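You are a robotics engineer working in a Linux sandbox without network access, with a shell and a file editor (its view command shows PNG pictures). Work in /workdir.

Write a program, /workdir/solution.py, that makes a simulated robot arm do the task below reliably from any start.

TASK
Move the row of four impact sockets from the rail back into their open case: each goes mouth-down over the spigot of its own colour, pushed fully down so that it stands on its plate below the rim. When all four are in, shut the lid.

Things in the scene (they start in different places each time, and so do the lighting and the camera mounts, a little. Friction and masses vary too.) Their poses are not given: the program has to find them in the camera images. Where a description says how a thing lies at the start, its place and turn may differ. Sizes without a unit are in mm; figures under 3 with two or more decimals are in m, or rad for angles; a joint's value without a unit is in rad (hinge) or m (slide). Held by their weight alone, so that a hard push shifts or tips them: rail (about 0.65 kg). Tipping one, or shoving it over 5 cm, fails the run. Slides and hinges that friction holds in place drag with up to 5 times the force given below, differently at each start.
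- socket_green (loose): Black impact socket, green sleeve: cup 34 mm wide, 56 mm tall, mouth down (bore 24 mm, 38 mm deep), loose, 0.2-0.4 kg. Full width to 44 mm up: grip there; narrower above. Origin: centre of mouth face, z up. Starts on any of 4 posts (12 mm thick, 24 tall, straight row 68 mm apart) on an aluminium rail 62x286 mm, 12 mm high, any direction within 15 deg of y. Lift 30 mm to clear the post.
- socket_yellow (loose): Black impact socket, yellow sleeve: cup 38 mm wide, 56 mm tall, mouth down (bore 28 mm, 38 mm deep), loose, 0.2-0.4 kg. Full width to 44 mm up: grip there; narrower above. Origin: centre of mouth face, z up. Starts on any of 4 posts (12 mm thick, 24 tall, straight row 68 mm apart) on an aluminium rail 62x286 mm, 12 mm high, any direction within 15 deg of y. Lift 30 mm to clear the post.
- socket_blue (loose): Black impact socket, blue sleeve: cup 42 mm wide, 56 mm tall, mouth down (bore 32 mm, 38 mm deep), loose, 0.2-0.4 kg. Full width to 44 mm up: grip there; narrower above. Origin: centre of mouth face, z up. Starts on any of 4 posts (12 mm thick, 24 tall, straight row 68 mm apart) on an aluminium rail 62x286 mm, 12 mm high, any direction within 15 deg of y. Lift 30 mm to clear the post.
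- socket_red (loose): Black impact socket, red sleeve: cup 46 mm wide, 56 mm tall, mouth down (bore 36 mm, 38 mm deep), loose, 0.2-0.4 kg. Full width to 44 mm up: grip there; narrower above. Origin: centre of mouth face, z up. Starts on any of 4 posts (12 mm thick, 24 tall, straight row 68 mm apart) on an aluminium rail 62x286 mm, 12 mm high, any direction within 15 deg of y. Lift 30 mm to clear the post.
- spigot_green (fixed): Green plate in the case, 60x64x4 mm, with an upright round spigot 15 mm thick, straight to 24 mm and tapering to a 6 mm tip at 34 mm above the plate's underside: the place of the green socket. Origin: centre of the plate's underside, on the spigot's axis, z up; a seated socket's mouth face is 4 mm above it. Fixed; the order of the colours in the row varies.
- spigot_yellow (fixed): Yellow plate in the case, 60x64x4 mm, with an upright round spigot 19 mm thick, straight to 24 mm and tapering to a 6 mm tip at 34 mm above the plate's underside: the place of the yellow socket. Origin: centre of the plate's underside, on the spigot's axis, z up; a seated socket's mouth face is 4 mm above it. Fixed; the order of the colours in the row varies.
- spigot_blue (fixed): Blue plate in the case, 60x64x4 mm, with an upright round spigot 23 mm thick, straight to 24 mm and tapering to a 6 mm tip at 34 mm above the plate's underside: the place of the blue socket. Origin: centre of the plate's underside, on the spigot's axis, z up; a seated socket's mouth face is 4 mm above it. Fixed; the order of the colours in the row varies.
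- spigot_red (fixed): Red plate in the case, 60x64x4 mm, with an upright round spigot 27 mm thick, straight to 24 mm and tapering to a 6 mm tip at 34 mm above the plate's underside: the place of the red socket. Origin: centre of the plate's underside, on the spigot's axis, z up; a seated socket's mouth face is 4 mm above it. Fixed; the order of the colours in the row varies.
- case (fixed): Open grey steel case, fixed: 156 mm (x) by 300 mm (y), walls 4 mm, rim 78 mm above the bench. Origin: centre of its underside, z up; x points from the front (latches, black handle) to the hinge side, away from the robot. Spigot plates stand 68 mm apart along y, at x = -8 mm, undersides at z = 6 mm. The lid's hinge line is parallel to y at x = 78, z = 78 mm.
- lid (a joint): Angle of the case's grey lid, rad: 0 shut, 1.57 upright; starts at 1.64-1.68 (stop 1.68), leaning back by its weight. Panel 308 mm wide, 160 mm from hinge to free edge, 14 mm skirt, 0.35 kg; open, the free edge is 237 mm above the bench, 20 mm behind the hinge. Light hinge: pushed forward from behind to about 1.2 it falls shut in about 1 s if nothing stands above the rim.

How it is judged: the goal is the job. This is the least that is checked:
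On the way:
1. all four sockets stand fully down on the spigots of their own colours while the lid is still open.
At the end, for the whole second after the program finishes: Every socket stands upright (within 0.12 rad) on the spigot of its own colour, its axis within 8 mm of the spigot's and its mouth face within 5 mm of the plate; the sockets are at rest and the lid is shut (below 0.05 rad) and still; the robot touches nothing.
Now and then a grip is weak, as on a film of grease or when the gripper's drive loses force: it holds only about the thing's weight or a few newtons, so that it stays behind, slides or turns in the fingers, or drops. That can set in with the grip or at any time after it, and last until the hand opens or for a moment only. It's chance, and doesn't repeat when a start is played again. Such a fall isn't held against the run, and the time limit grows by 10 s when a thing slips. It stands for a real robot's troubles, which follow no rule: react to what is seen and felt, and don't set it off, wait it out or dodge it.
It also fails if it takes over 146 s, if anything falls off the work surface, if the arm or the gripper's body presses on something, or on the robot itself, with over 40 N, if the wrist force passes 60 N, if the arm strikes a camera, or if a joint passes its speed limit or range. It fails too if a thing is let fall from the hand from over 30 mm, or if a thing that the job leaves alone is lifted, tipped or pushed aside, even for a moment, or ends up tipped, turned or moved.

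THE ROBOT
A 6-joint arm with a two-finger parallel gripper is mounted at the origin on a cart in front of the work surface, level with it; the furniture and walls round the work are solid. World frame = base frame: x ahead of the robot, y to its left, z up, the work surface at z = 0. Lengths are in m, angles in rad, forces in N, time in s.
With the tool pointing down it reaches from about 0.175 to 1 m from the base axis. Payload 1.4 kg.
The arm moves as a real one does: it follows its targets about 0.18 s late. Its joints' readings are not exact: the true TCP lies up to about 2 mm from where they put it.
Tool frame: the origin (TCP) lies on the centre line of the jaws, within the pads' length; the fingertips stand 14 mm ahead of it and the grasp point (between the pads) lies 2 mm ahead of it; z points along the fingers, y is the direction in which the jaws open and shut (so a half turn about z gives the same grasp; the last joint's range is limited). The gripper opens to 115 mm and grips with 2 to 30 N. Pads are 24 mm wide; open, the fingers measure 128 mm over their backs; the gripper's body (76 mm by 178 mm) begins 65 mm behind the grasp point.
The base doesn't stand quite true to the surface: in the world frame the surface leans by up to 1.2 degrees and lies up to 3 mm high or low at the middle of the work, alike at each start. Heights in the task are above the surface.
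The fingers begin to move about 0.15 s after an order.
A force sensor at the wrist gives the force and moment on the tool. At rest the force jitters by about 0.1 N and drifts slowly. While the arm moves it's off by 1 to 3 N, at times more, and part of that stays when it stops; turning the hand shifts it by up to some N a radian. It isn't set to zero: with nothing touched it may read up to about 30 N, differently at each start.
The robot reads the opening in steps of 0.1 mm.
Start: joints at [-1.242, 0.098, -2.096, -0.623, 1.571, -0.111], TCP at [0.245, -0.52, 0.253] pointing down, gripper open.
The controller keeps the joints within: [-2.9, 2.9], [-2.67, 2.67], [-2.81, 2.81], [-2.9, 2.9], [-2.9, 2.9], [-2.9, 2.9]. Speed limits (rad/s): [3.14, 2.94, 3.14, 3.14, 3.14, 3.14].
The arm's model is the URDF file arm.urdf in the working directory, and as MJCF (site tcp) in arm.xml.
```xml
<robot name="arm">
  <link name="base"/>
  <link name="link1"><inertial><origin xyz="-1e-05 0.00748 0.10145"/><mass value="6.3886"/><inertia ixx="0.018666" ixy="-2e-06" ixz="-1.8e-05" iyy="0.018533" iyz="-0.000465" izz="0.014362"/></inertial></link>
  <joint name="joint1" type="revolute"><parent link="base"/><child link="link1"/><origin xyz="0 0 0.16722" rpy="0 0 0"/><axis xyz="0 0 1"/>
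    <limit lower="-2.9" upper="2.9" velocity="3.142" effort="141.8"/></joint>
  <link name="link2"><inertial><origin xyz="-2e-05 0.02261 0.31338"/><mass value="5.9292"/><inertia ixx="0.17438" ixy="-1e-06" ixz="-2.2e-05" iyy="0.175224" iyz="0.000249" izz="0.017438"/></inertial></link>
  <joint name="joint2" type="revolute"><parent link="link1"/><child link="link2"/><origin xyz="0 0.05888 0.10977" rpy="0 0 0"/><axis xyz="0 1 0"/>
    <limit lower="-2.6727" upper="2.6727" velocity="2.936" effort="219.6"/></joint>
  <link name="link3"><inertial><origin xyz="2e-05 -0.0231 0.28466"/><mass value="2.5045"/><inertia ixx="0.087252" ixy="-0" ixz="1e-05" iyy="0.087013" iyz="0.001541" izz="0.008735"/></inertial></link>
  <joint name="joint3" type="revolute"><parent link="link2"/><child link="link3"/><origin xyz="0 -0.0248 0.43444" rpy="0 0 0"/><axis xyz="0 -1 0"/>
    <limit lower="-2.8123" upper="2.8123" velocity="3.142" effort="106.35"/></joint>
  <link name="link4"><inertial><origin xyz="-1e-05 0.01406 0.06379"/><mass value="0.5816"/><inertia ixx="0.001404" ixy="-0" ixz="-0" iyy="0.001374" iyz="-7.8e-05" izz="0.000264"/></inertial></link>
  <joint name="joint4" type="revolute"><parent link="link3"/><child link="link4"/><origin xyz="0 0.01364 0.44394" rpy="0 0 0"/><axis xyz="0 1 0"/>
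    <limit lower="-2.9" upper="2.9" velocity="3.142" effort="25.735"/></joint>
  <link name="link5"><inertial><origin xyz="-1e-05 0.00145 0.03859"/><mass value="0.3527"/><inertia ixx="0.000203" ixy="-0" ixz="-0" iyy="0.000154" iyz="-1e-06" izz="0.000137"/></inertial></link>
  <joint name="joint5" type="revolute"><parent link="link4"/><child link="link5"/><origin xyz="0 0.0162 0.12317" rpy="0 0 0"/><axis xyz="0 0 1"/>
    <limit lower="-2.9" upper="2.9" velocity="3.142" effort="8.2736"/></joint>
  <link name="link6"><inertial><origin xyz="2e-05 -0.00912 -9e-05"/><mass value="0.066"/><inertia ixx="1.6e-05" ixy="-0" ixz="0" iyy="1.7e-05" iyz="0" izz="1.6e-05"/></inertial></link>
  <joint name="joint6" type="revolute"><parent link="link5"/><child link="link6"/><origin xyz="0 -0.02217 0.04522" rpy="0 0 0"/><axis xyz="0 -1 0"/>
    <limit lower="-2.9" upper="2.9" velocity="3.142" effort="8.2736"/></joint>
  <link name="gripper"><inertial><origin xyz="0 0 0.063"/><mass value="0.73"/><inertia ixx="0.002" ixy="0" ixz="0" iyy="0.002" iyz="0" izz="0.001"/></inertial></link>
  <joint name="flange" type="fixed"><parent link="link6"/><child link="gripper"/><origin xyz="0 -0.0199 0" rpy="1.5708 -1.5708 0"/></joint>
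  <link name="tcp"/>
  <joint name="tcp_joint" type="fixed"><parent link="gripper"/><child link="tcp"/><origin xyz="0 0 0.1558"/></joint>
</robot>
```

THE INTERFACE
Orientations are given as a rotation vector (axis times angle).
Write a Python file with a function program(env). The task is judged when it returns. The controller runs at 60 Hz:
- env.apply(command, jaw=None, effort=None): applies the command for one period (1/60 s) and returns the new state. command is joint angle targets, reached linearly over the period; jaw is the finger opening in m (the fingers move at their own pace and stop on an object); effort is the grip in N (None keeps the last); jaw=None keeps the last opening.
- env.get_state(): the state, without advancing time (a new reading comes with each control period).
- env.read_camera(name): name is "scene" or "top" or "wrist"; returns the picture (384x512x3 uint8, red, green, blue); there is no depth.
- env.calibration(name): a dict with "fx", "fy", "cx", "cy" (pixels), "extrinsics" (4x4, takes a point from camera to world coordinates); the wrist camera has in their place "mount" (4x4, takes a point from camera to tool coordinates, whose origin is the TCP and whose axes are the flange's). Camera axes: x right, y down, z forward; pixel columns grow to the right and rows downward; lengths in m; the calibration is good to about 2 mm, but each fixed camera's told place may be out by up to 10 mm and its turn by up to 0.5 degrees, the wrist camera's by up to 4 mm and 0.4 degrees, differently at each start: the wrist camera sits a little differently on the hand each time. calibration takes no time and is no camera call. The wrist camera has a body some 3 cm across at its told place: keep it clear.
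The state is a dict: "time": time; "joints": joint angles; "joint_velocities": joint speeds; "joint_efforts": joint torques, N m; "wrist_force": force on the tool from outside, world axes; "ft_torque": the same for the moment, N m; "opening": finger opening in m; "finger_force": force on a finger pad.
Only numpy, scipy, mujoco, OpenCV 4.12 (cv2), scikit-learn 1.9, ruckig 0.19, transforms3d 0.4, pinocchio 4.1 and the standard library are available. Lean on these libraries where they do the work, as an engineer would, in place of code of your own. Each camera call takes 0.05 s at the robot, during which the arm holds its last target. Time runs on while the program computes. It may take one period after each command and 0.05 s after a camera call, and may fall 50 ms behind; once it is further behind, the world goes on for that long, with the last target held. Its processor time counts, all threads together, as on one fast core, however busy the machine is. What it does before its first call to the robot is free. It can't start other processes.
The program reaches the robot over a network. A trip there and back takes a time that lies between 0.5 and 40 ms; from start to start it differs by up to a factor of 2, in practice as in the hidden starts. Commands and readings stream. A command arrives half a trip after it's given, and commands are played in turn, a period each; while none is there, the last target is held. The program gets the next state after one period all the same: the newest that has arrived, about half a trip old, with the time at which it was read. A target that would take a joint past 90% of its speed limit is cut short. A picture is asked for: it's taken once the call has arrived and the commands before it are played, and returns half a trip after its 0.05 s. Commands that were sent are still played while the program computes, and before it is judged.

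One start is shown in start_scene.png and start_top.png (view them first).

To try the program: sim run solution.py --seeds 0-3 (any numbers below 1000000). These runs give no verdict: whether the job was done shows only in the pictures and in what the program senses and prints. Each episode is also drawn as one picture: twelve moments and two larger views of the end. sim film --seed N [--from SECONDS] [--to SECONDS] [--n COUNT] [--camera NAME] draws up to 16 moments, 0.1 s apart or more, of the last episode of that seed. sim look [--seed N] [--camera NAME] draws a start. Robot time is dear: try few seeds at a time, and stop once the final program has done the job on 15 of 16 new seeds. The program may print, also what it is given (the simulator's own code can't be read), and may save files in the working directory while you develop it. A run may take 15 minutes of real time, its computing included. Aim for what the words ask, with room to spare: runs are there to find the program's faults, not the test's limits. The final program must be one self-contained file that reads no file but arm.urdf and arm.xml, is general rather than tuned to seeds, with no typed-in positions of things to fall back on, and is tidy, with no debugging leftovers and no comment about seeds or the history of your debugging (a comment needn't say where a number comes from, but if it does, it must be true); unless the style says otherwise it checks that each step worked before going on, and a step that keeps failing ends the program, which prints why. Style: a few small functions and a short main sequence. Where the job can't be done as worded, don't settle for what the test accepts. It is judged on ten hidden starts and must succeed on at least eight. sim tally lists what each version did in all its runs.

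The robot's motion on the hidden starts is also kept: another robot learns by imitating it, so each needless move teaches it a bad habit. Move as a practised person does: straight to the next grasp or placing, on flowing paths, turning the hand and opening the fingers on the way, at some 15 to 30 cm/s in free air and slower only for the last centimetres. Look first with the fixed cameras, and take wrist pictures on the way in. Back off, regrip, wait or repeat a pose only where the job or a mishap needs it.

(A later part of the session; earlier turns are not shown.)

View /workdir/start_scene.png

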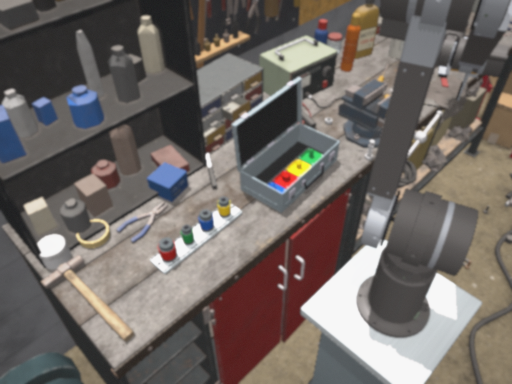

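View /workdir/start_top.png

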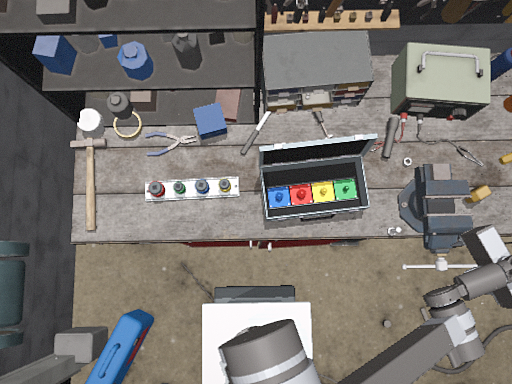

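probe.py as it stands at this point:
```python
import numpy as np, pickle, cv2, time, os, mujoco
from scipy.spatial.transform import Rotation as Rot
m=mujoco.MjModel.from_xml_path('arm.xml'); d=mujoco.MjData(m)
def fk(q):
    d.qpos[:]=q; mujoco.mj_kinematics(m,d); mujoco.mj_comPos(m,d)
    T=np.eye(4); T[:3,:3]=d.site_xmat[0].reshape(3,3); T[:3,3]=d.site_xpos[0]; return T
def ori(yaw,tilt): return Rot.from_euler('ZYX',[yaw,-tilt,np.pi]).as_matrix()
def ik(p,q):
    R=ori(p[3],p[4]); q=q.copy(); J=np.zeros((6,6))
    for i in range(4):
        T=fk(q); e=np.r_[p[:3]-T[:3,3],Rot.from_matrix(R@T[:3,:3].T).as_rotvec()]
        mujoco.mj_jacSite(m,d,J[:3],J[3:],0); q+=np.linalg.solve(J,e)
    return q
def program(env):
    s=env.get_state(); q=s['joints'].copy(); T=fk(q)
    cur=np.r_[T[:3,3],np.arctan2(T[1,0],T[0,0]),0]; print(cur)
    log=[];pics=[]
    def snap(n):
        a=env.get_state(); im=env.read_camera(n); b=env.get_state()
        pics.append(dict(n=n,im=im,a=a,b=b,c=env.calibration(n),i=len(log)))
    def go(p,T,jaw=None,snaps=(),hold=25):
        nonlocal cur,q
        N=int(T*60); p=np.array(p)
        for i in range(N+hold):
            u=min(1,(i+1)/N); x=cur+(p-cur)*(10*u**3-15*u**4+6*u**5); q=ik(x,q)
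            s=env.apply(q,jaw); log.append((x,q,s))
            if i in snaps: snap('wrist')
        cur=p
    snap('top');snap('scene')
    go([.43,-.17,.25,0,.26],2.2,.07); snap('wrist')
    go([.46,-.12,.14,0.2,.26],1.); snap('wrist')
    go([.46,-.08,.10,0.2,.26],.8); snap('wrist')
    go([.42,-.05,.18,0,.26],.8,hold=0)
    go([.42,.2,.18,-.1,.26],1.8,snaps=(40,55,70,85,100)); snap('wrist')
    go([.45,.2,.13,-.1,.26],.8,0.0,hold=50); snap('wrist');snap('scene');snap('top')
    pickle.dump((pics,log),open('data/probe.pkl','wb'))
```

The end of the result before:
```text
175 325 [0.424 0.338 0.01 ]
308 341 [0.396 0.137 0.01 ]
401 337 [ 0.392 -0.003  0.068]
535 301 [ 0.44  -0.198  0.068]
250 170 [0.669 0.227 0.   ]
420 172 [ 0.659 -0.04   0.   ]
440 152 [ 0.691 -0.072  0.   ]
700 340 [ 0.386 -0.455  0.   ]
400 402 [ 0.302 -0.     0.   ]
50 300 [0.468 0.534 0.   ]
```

```bash
cd /workdir; python - <<'E'
s=open('probe.py').read()
a=s.index("    go([.43,-.17"); b=s.index("    pickle.dump((pics")
s=s[:a]+'''    go([.40,-.17,.22,0,.26],2.2,.07); snap('wrist')
    go([.42,-.13,.14,0.2,.26],1.); snap('wrist')
    go([.392,-.003,.10,0.2,.26],1.); snap('wrist')
    go([.38,-.0,.16,0,.26],.8,hold=0)
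    go([.40,.24,.16,-.1,.26],1.8,snaps=(40,55,70,85,100)); snap('wrist')
    go([.405,.2,.11,-.1,.26],.8,0.0,hold=50); snap('wrist');snap('scene');snap('top')
'''+s[b:]
open('probe.py','w').write(s)
E
sim run probe.py --seeds 0; python - <<'E'
import pickle,cv2,numpy as np
pics,log=pickle.load(open('/workdir/data/probe.pkl','rb'))
for p in pics: print(p['n'],p['a']['time'],p['b']['time'],log[min(p['i'],len(log)-1)][2]['time'])
ims=[cv2.resize(pics[i]['im'][...,::-1],None,fx=1.6,fy=1.6,interpolation=cv2.INTER_CUBIC) for i in (2,3,4,6,10,11,12,13)]
cv2.imwrite('/tmp/a.png',np.vstack([np.hstack(ims[i:i+2]) for i in range(0,8,2)]))
E
```

View /tmp/a.png

```text
seed 0: ran (12.12 s)
  peaks (forces smoothed over 0.04 s; joint_speed as a share of its limit): {'wrist_N': 0.65, 'joint_speed': 0.28}
  printed:
    [ 0.24457554 -0.51958606  0.2516819  -1.13098439  0.        ]
seed 0 drawn, picture: /workdir/pics/film_3_0.png
1 run
top 0.0 0.05 0.1167
scene 0.05 0.1 0.1167
wrist 2.7167 2.775 2.7917
wrist 4.1917 4.2417 4.2583
wrist 5.6583 5.7083 5.725
wrist 7.1917 7.2417 7.2583
wrist 7.4917 7.5417 7.5583
wrist 7.7917 7.85 7.8667
wrist 8.1 8.15 8.1667
wrist 8.4 8.45 8.4667
wrist 8.9833 9.0333 9.05
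wrist 10.6667 10.725 10.6667
scene 10.725 10.775 10.6667
top 10.775 10.825 10.6667
```

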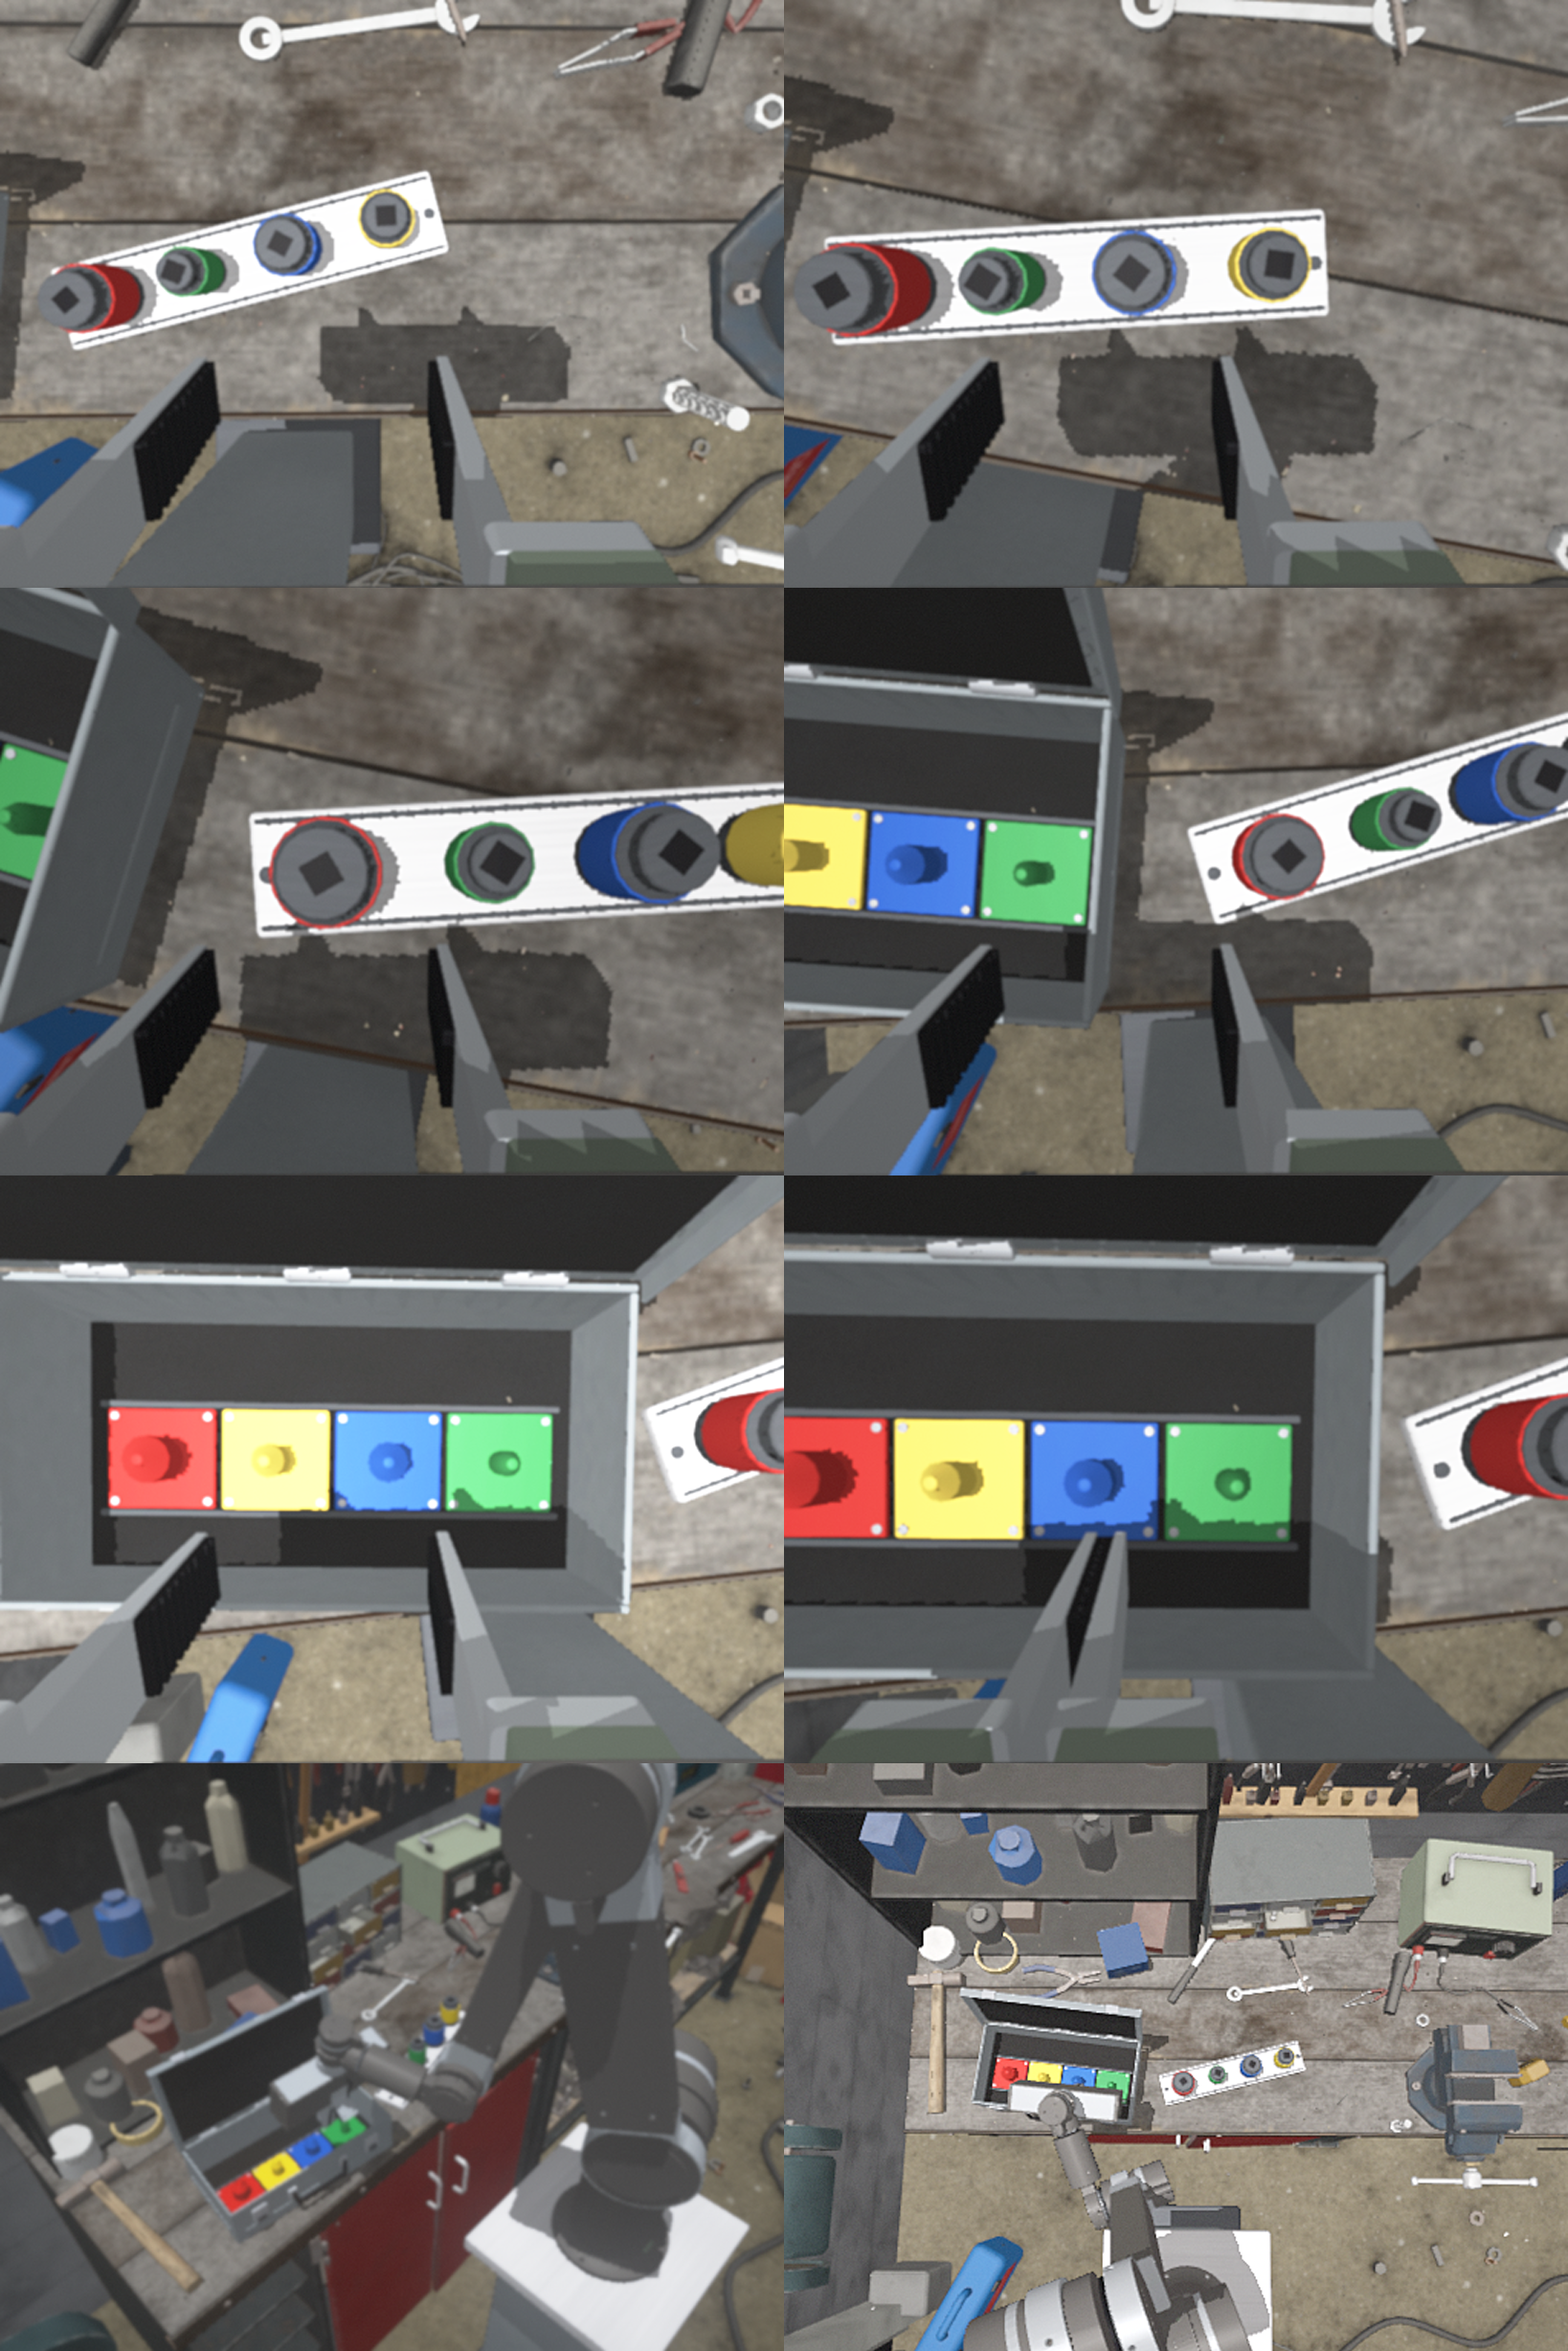

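```bash
cd /workdir; python - <<'E'
import pickle,cv2,numpy as np
from probe import fk
pics,log=pickle.load(open('/workdir/data/probe.pkl','rb'))
p=pics[11];c=p['c'];M=c['mount']
def bp(u,v,x):
    r=M[:3,:3]@[(u-c['cx'])/c['fx'],(v-c['cy'])/c['fy'],1];return ((M[:3,3]+r*(x-M[0,3])/r[0])*1000).round(1)
a=cv2.resize(p['im'][210:384,110:330,::-1],None,fx=4,fy=4,interpolation=cv2.INTER_CUBIC)
b=cv2.resize(pics[4]['im'][110:284,140:360,::-1],None,fx=4,fy=4,interpolation=cv2.INTER_CUBIC)
c2=cv2.resize(pics[3]['im'][110:284,0:220,::-1],None,fx=4,fy=4,interpolation=cv2.INTER_CUBIC)
d=cv2.resize(pics[10]['im'][210:384,0:220,::-1],None,fx=4,fy=4,interpolation=cv2.INTER_CUBIC)
cv2.imwrite('/tmp/a.png',np.vstack([np.hstack([a,b]),np.hstack([c2,d])]))
t=np.array([l[2]['time'] for l in log]);X=np.array([l[0][:3] for l in log]);Y=np.array([fk(l[2]['joints'])[:3,3] for l in log]);F=np.array([l[2]['wrist_force'] for l in log])
for i in range(0,len(log),8): print(t[i],(X[i]*1e3).round(1),((Y[i]-X[i])*1e3).round(1),F[i].round(1),round(log[i][2]['opening'],4))
E
```

View /tmp/a.png

```text
0.1167 [ 244.6 -519.6  251.7] [-0.  0. -0.] [ 2.6  4.4 -7.3] 0.1151
0.25 [ 245.  -518.6  251.6] [-0.4 -1.   0.1] [ 2.4  4.2 -7.3] 0.1151
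0.3833 [ 247.3 -513.5  251.1] [-2.7 -5.3  0.4] [ 1.7  4.2 -6.9] 0.1004
0.5167 [ 252.4 -502.1  250.1] [ -5.9 -12.7   1. ] [ 2.3  4.3 -8. ] 0.0796
0.65 [ 260.7 -483.4  248.4] [ -9.5 -21.4   1.8] [ 1.7  5.5 -7.1] 0.0706
0.7833 [ 272.1 -457.6  246.1] [-13.3 -30.2   2.7] [ 0.3  4.2 -7. ] 0.07
0.9167 [ 286.4 -425.6  243.2] [-16.9 -38.4   3.5] [ 1.5  3.2 -9.5] 0.07
1.05 [ 302.7 -388.9  239.8] [-19.6 -44.8   4.2] [ 2.   4.6 -6.8] 0.07
1.1833 [ 320.1 -349.8  236.3] [-21.4 -48.7   4.6] [ 2.6  3.5 -7.3] 0.07
1.3167 [ 337.6 -310.3  232.7] [-22.  -49.9   4.8] [-0.7  4.3 -8.6] 0.07
1.45 [ 354.3 -272.8  229.3] [-21.3 -48.1   4.7] [ 1.6  2.2 -7.7] 0.07
1.5833 [ 369.1 -239.5  226.3] [-19.5 -43.7   4.3] [ 1.5  6.  -6.8] 0.07
1.7167 [ 381.3 -212.   223.8] [-16.6 -36.8   3.6] [ 2.6  6.9 -7.9] 0.07
1.85 [ 390.4 -191.5  221.9] [-13.1 -28.2   2.8] [ 2.8  4.  -8.4] 0.07
1.9833 [ 396.3 -178.3  220.8] [ -9.1 -19.    2.3] [ 1.6  3.8 -7.5] 0.07
2.1167 [ 399.2 -171.8  220.2] [ -5.1 -10.4   1.8] [ 0.8  4.1 -6.7] 0.07
2.25 [ 400. -170.  220.] [-2.  -4.2  0.8] [ 1.6  4.3 -7. ] 0.07
2.3833 [ 400. -170.  220.] [-0.6 -1.2  0.1] [ 1.2  3.8 -8.3] 0.07
2.5167 [ 400. -170.  220.] [-0.2 -0.6  0.2] [ 1.4  3.9 -8. ] 0.07
2.65 [ 400. -170.  220.] [-0.1 -0.4  0.2] [ 1.8  4.  -7.9] 0.07
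2.8417 [ 400.1 -169.9  219.8] [-0.1 -0.3  0.3] [ 1.6  3.9 -7.9] 0.07
2.975 [ 401.2 -167.7  215.4] [-1.  -2.3  4.5] [ 1.6  3.8 -7.6] 0.07
3.1083 [ 404.2 -161.6  203.2] [-2.8 -6.7 14.1] [ 2.3  4.9 -7.4] 0.07
3.2417 [ 408.8 -152.5  185. ] [ -4.7 -10.8  22.2] [ 2.   3.3 -6.7] 0.07
3.375 [ 413.7 -142.7  165.4] [ -5.6 -12.4  25. ] [ 0.6  3.  -8.1] 0.07
3.5083 [ 417.6 -134.9  149.7] [ -5.2 -10.6  20.8] [ 2.5  4.6 -9. ] 0.07
3.6417 [ 419.6 -130.8  141.5] [-3.8 -6.2 11.3] [ 0.3  3.8 -9.7] 0.07
3.775 [ 420. -130.  140.] [-2.1 -1.6  1.8] [ 1.6  3.4 -7.5] 0.07
3.9083 [ 420. -130.  140.] [-0.8 -0.1 -0.5] [ 1.7  4.1 -8.1] 0.07
4.0417 [ 420. -130.  140.] [-0.1 -0.1  0.3] [ 1.2  4.3 -7.4] 0.07
4.175 [ 420. -130.  140.] [-0.  -0.2  0.5] [ 1.1  4.2 -7.5] 0.07
4.3583 [ 419.6 -128.3  139.5] [ 0.4 -1.8  1.1] [ 1.3  4.3 -7.8] 0.07
4.4917 [ 417.1 -116.9  135.9] [  3.4 -11.9   4.9] [ 1.5  4.1 -7.7] 0.07
4.625 [411.9 -93.3 128.4] [  6.8 -26.4   9.5] [ 2.4  2.5 -7.5] 0.07
4.7583 [405.1 -62.5 118.8] [  8.7 -36.5  12.2] [ 1.   2.4 -7. ] 0.07
4.8917 [398.6 -32.9 109.4] [  8.9 -37.7  12.4] [ 1.8  3.3 -6.7] 0.07
5.025 [394.  -12.1 102.9] [  6.5 -29.    9. ] [ 2.1  3.8 -8.2] 0.07
5.1583 [392.1  -3.6 100.2] [  2.5 -14.4   3.6] [ -0.7   3.2 -10. ] 0.07
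5.2917 [392.  -3. 100.] [-0.2 -3.2 -0.2] [ 1.7  3.8 -8.1] 0.07
5.425 [392.  -3. 100.] [ 0.2 -0.7  0.1] [ 1.1  4.  -7.7] 0.07
5.5583 [392.  -3. 100.] [ 0.5 -0.6  0.6] [ 1.5  3.8 -7.5] 0.07
5.7417 [392.  -3. 100.] [ 0.3 -0.5  0.5] [ 1.7  3.7 -7.5] 0.07
5.875 [391.2  -2.8 103.9] [ 1.  -0.5 -3.4] [ 1.6  3.6 -7.5] 0.07
6.0083 [388.7  -2.2 116.5] [  1.9  -0.7 -15. ] [ 1.6  4.7 -7.6] 0.07
6.1417 [385.1  -1.3 134.7] [  3.1  -1.  -23.5] [ 0.6  4.3 -7.5] 0.07
6.275 [381.8  -0.5 150.9] [  3.6  -1.1 -22.7] [-0.2  3.8 -7.6] 0.07
6.4083 [380.2  -0.  159. ] [  2.9  -0.7 -12.5] [ 0.9  4.  -7.6] 0.07
6.5417 [380.   0. 160.] [ 1.8 -0.2 -1.4] [ 0.5  3.3 -7.2] 0.07
6.675 [380.1   1.7 160. ] [ 0.6 -1.6  0.8] [ 1.5  4.2 -7.1] 0.07
6.8083 [380.7   8.5 160. ] [-0.9 -7.1 -0.8] [ 1.4  3.4 -7.9] 0.07
6.9417 [381.9  22.6 160. ] [ -2.4 -15.4  -1.5] [ 1.3  3.9 -7.1] 0.07
7.075 [383.7  44.  160. ] [ -2.7 -24.7  -1. ] [ 1.4  3.8 -6.6] 0.07
7.2583 [386.   71.6 160. ] [ -2.6 -24.3  -0.9] [ 1.1  5.4 -8.2] 0.07
7.3917 [388.6 103.4 160. ] [ -3.5 -35.1  -1.1] [ 0.8  4.4 -5.3] 0.07
7.575 [391.4 136.6 160. ] [ -2.8 -30.1  -0.7] [ 2.4  5.4 -9.3] 0.07
7.7083 [394.  168.4 160. ] [ -3.3 -37.1  -0.8] [ 0.9  5.2 -7.9] 0.07
7.9 [396.3 196.  160. ] [ -2.2 -24.6  -0.7] [ 1.6  6.6 -6.4] 0.07
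8.0333 [398.1 217.4 160. ] [ -2.7 -26.3  -1. ] [ 1.3  3.2 -8.3] 0.07
8.2167 [399.3 231.5 160. ] [ -1.5 -14.   -0.8] [ 0.6  5.3 -7.1] 0.07
8.35 [399.9 238.3 160. ] [ -1.3 -10.   -0.8] [ 0.6  3.  -6.9] 0.07
8.5333 [400. 240. 160.] [-0.3 -2.6 -0.1] [ 1.6  4.9 -8. ] 0.07
8.6667 [400. 240. 160.] [-0.1 -0.9 -0.1] [ 1.4  3.8 -8. ] 0.07
8.8 [400. 240. 160.] [-0.1 -0.5 -0. ] [ 1.6  4.1 -7.7] 0.07
8.9333 [400. 240. 160.] [-0.  -0.3  0. ] [ 1.1  4.2 -7.7] 0.07
9.1167 [400.  239.6 159.5] [-0.1  0.3  0.5] [ 1.3  3.8 -7.7] 0.07
9.25 [400.6 234.9 153.7] [-0.5  4.9  6. ] [ 1.2  4.1 -7.3] 0.0646
9.3833 [401.9 224.6 140.8] [-0.4 12.4 15.8] [ 1.5  4.3 -6.8] 0.045
9.5167 [403.4 212.4 125.5] [-1.2 15.5 19.5] [ 0.6  4.7 -7.9] 0.0239
9.65 [404.6 203.3 114.1] [-1.4 13.  15.6] [ 2.7  2.7 -7.2] 0.004
9.7833 [405.  200.1 110.1] [-1.4  6.1  6. ] [ 1.4  4.1 -7.9] 0.0004
9.9167 [405. 200. 110.] [-1.1  1.1 -0.4] [ 1.3  4.3 -8. ] 0.0004
10.05 [405. 200. 110.] [-0.   0.5  0.1] [ 1.1  4.6 -7.8] 0.0004
10.1833 [405. 200. 110.] [0.2 0.4 0.4] [ 1.6  4.5 -7.6] 0.0004
10.3167 [405. 200. 110.] [0.1 0.3 0.4] [ 1.5  4.1 -7.5] 0.0004
10.45 [405. 200. 110.] [0.1 0.2 0.4] [ 1.5  4.5 -7.6] 0.0004
10.5833 [405. 200. 110.] [0.1 0.1 0.4] [ 1.6  4.3 -7.5] 0.0004
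```

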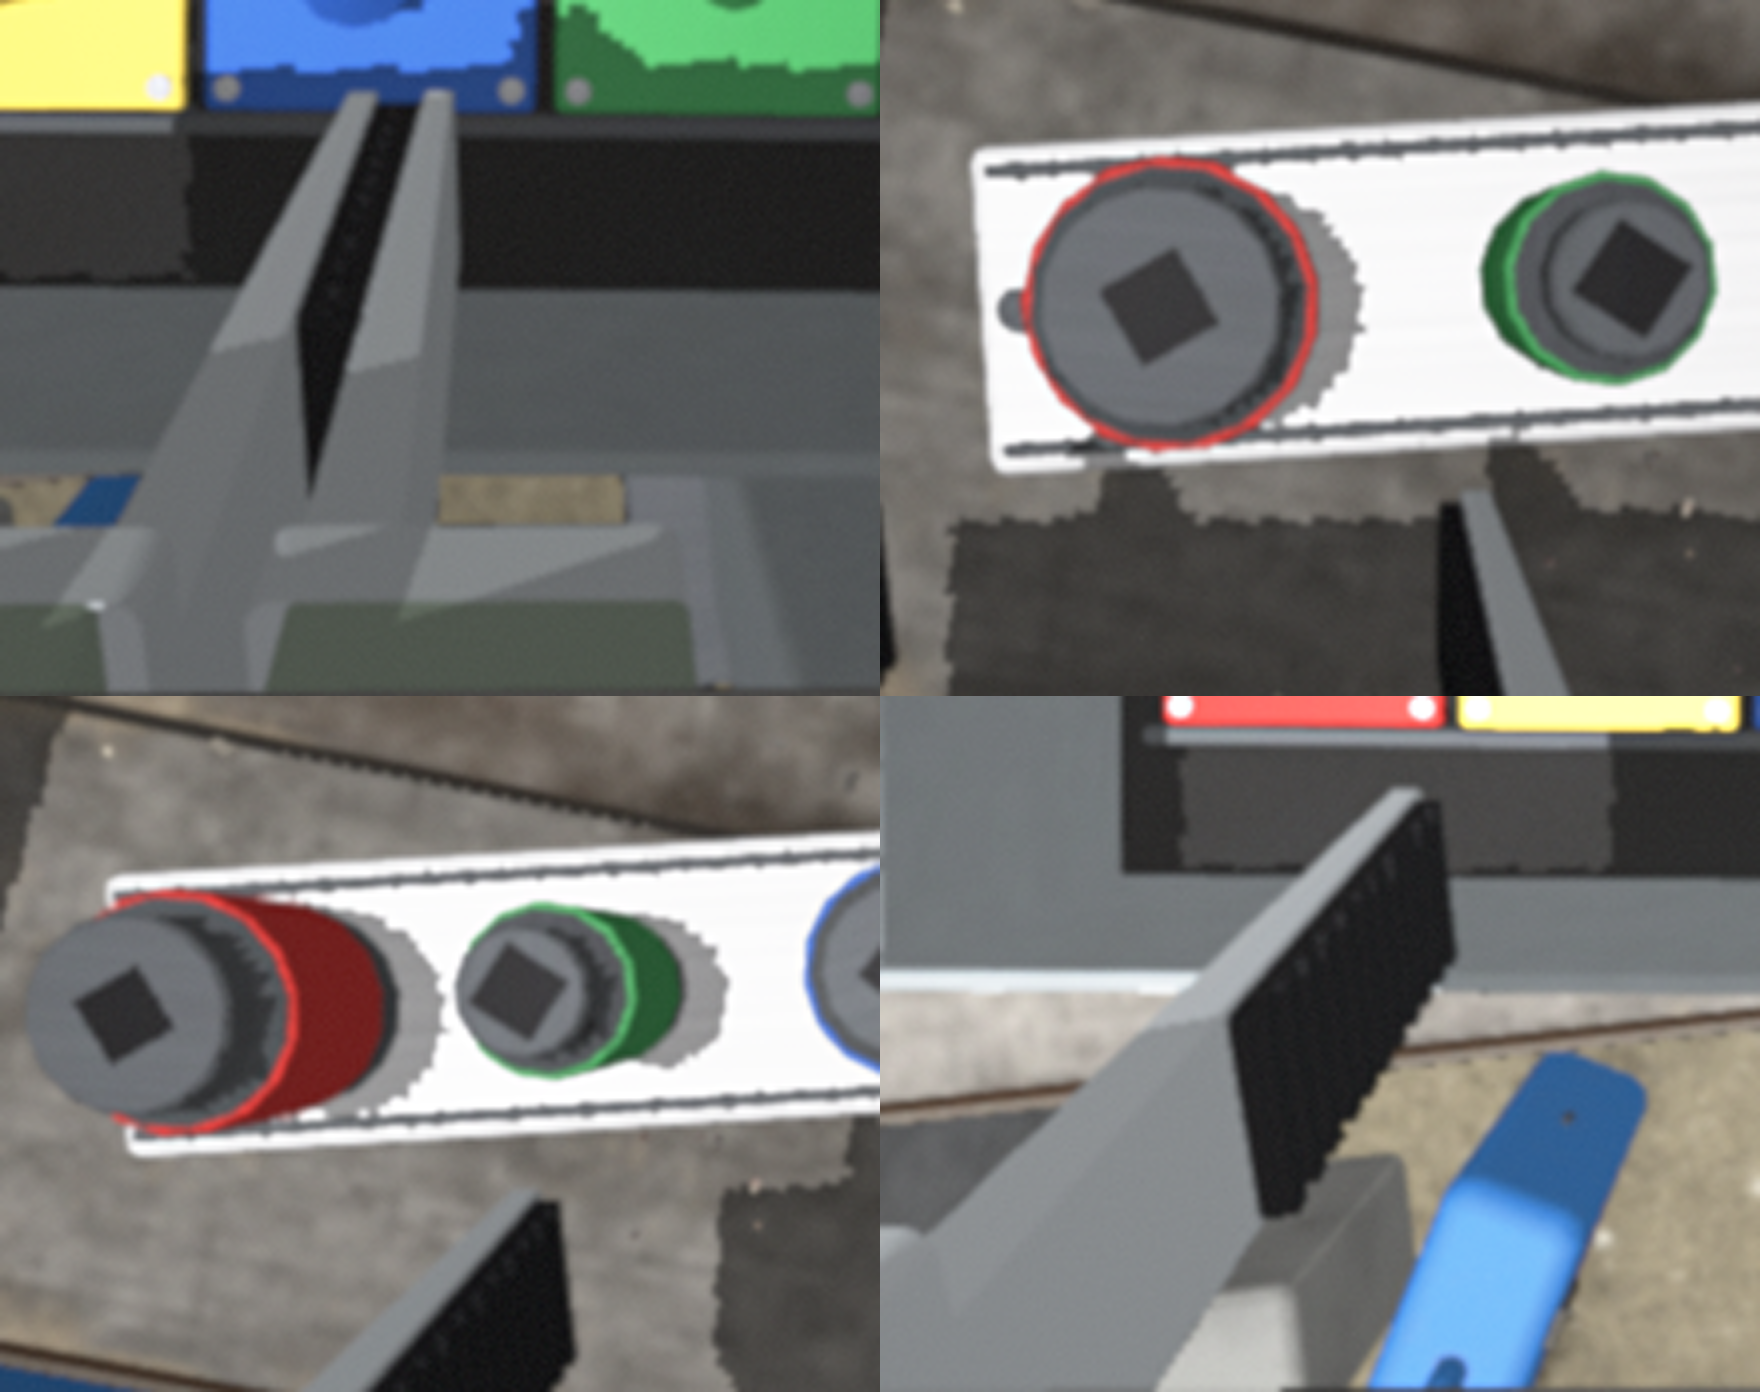

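```bash
cd /workdir; python - <<'E'
import pickle,cv2,numpy as np
from probe import fk
pics,log=pickle.load(open('/workdir/data/probe.pkl','rb'))
p=pics[11];c=p['c'];M=c['mount']
def ray(u,v): return M[:3,:3]@[(u-c['cx'])/c['fx'],(v-c['cy'])/c['fy'],1]
def bp(u,v,k,x):
    r=ray(u,v);return ((M[:3,3]+r*(x-M[k,3])/r[k])*1000).round(1)
print('closed')
for u,v in [(348,93),(453,93),(398,104),(212,352),(420,355),(297,320),(310,497),(118,525),(432,530),(660,527),(690,603)]:
    print(u,v,bp((u+.5)/4-.5+110,(v+.5)/4-.5+210,0,.012),bp((u+.5)/4-.5+110,(v+.5)/4-.5+210,1,0))
print('pad')
for u,v in [(1437,800),(1455,955),(1228,1018),(1260,1215)]:
    print(bp((u-880+.5)/4-.5,(v-696+.5)/4-.5+210,1,-.035))
for i,pts in ((10,[(100,185),(155,185),(240,165),(320,165),(250,213),(320,213)]),(3,[(88,187),(163,186),(312,186),(202,185)]),(4,[(420,185),(500,185)])):
    h=cv2.cvtColor(pics[i]['im'],cv2.COLOR_RGB2HSV)
    for u,v in pts: print(i,pics[i]['im'][v,u],h[v,u])
E
```

```text
closed
348 93 [12.  -2.4  8.3] [17.3 -0.  -3.7]
453 93 [12.  10.4  8.3] [-28.4   0.   99.4]
398 104 [12.   4.1  5.1] [ 0.4  0.  30.6]
212 352 [ 12.   -4.3 -43.9] [ 20.8   0.  -56.6]
420 355 [ 12.   12.9 -44.4] [-48.    0.   41.3]
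297 320 [ 12.    1.7 -39.4] [  7.6   0.  -32.7]
310 497 [ 12.    7.3 -60.8] [-12.   -0.  -32.7]
118 525 [ 12.   -5.2 -63.4] [ 22.4   0.  -75.1]
432 530 [ 12.   16.2 -63.9] [-86.5   0.   46.5]
660 527 [ 12.   31.6 -63.6] [ 420.5    0.  -523.1]
690 603 [ 12.   33.2 -70.1] [ 338.9    0.  -404.5]
pad
[  5.7 -35.   18.9]
[-17.4 -35.   19.2]
[  8.3 -35.  -34.1]
[-13.1 -35.  -34.3]
10 [242  75  70] [  1 181 242]
10 [255 255 188] [ 30  67 255]
10 [114 190 255] [104 141 255]
10 [133 246 164] [ 68 117 246]
10 [110 186 255] [104 145 255]
10 [130 246 162] [ 68 120 246]
3 [113  31  30] [  0 187 113]
3 [40 87 51] [ 67 138  87]
3 [110 114 119] [107  19 119]
3 [148 170 229] [112  90 229]
4 [80 82 86] [110  18  86]
4 [139 123  53] [ 24 158 139]
```

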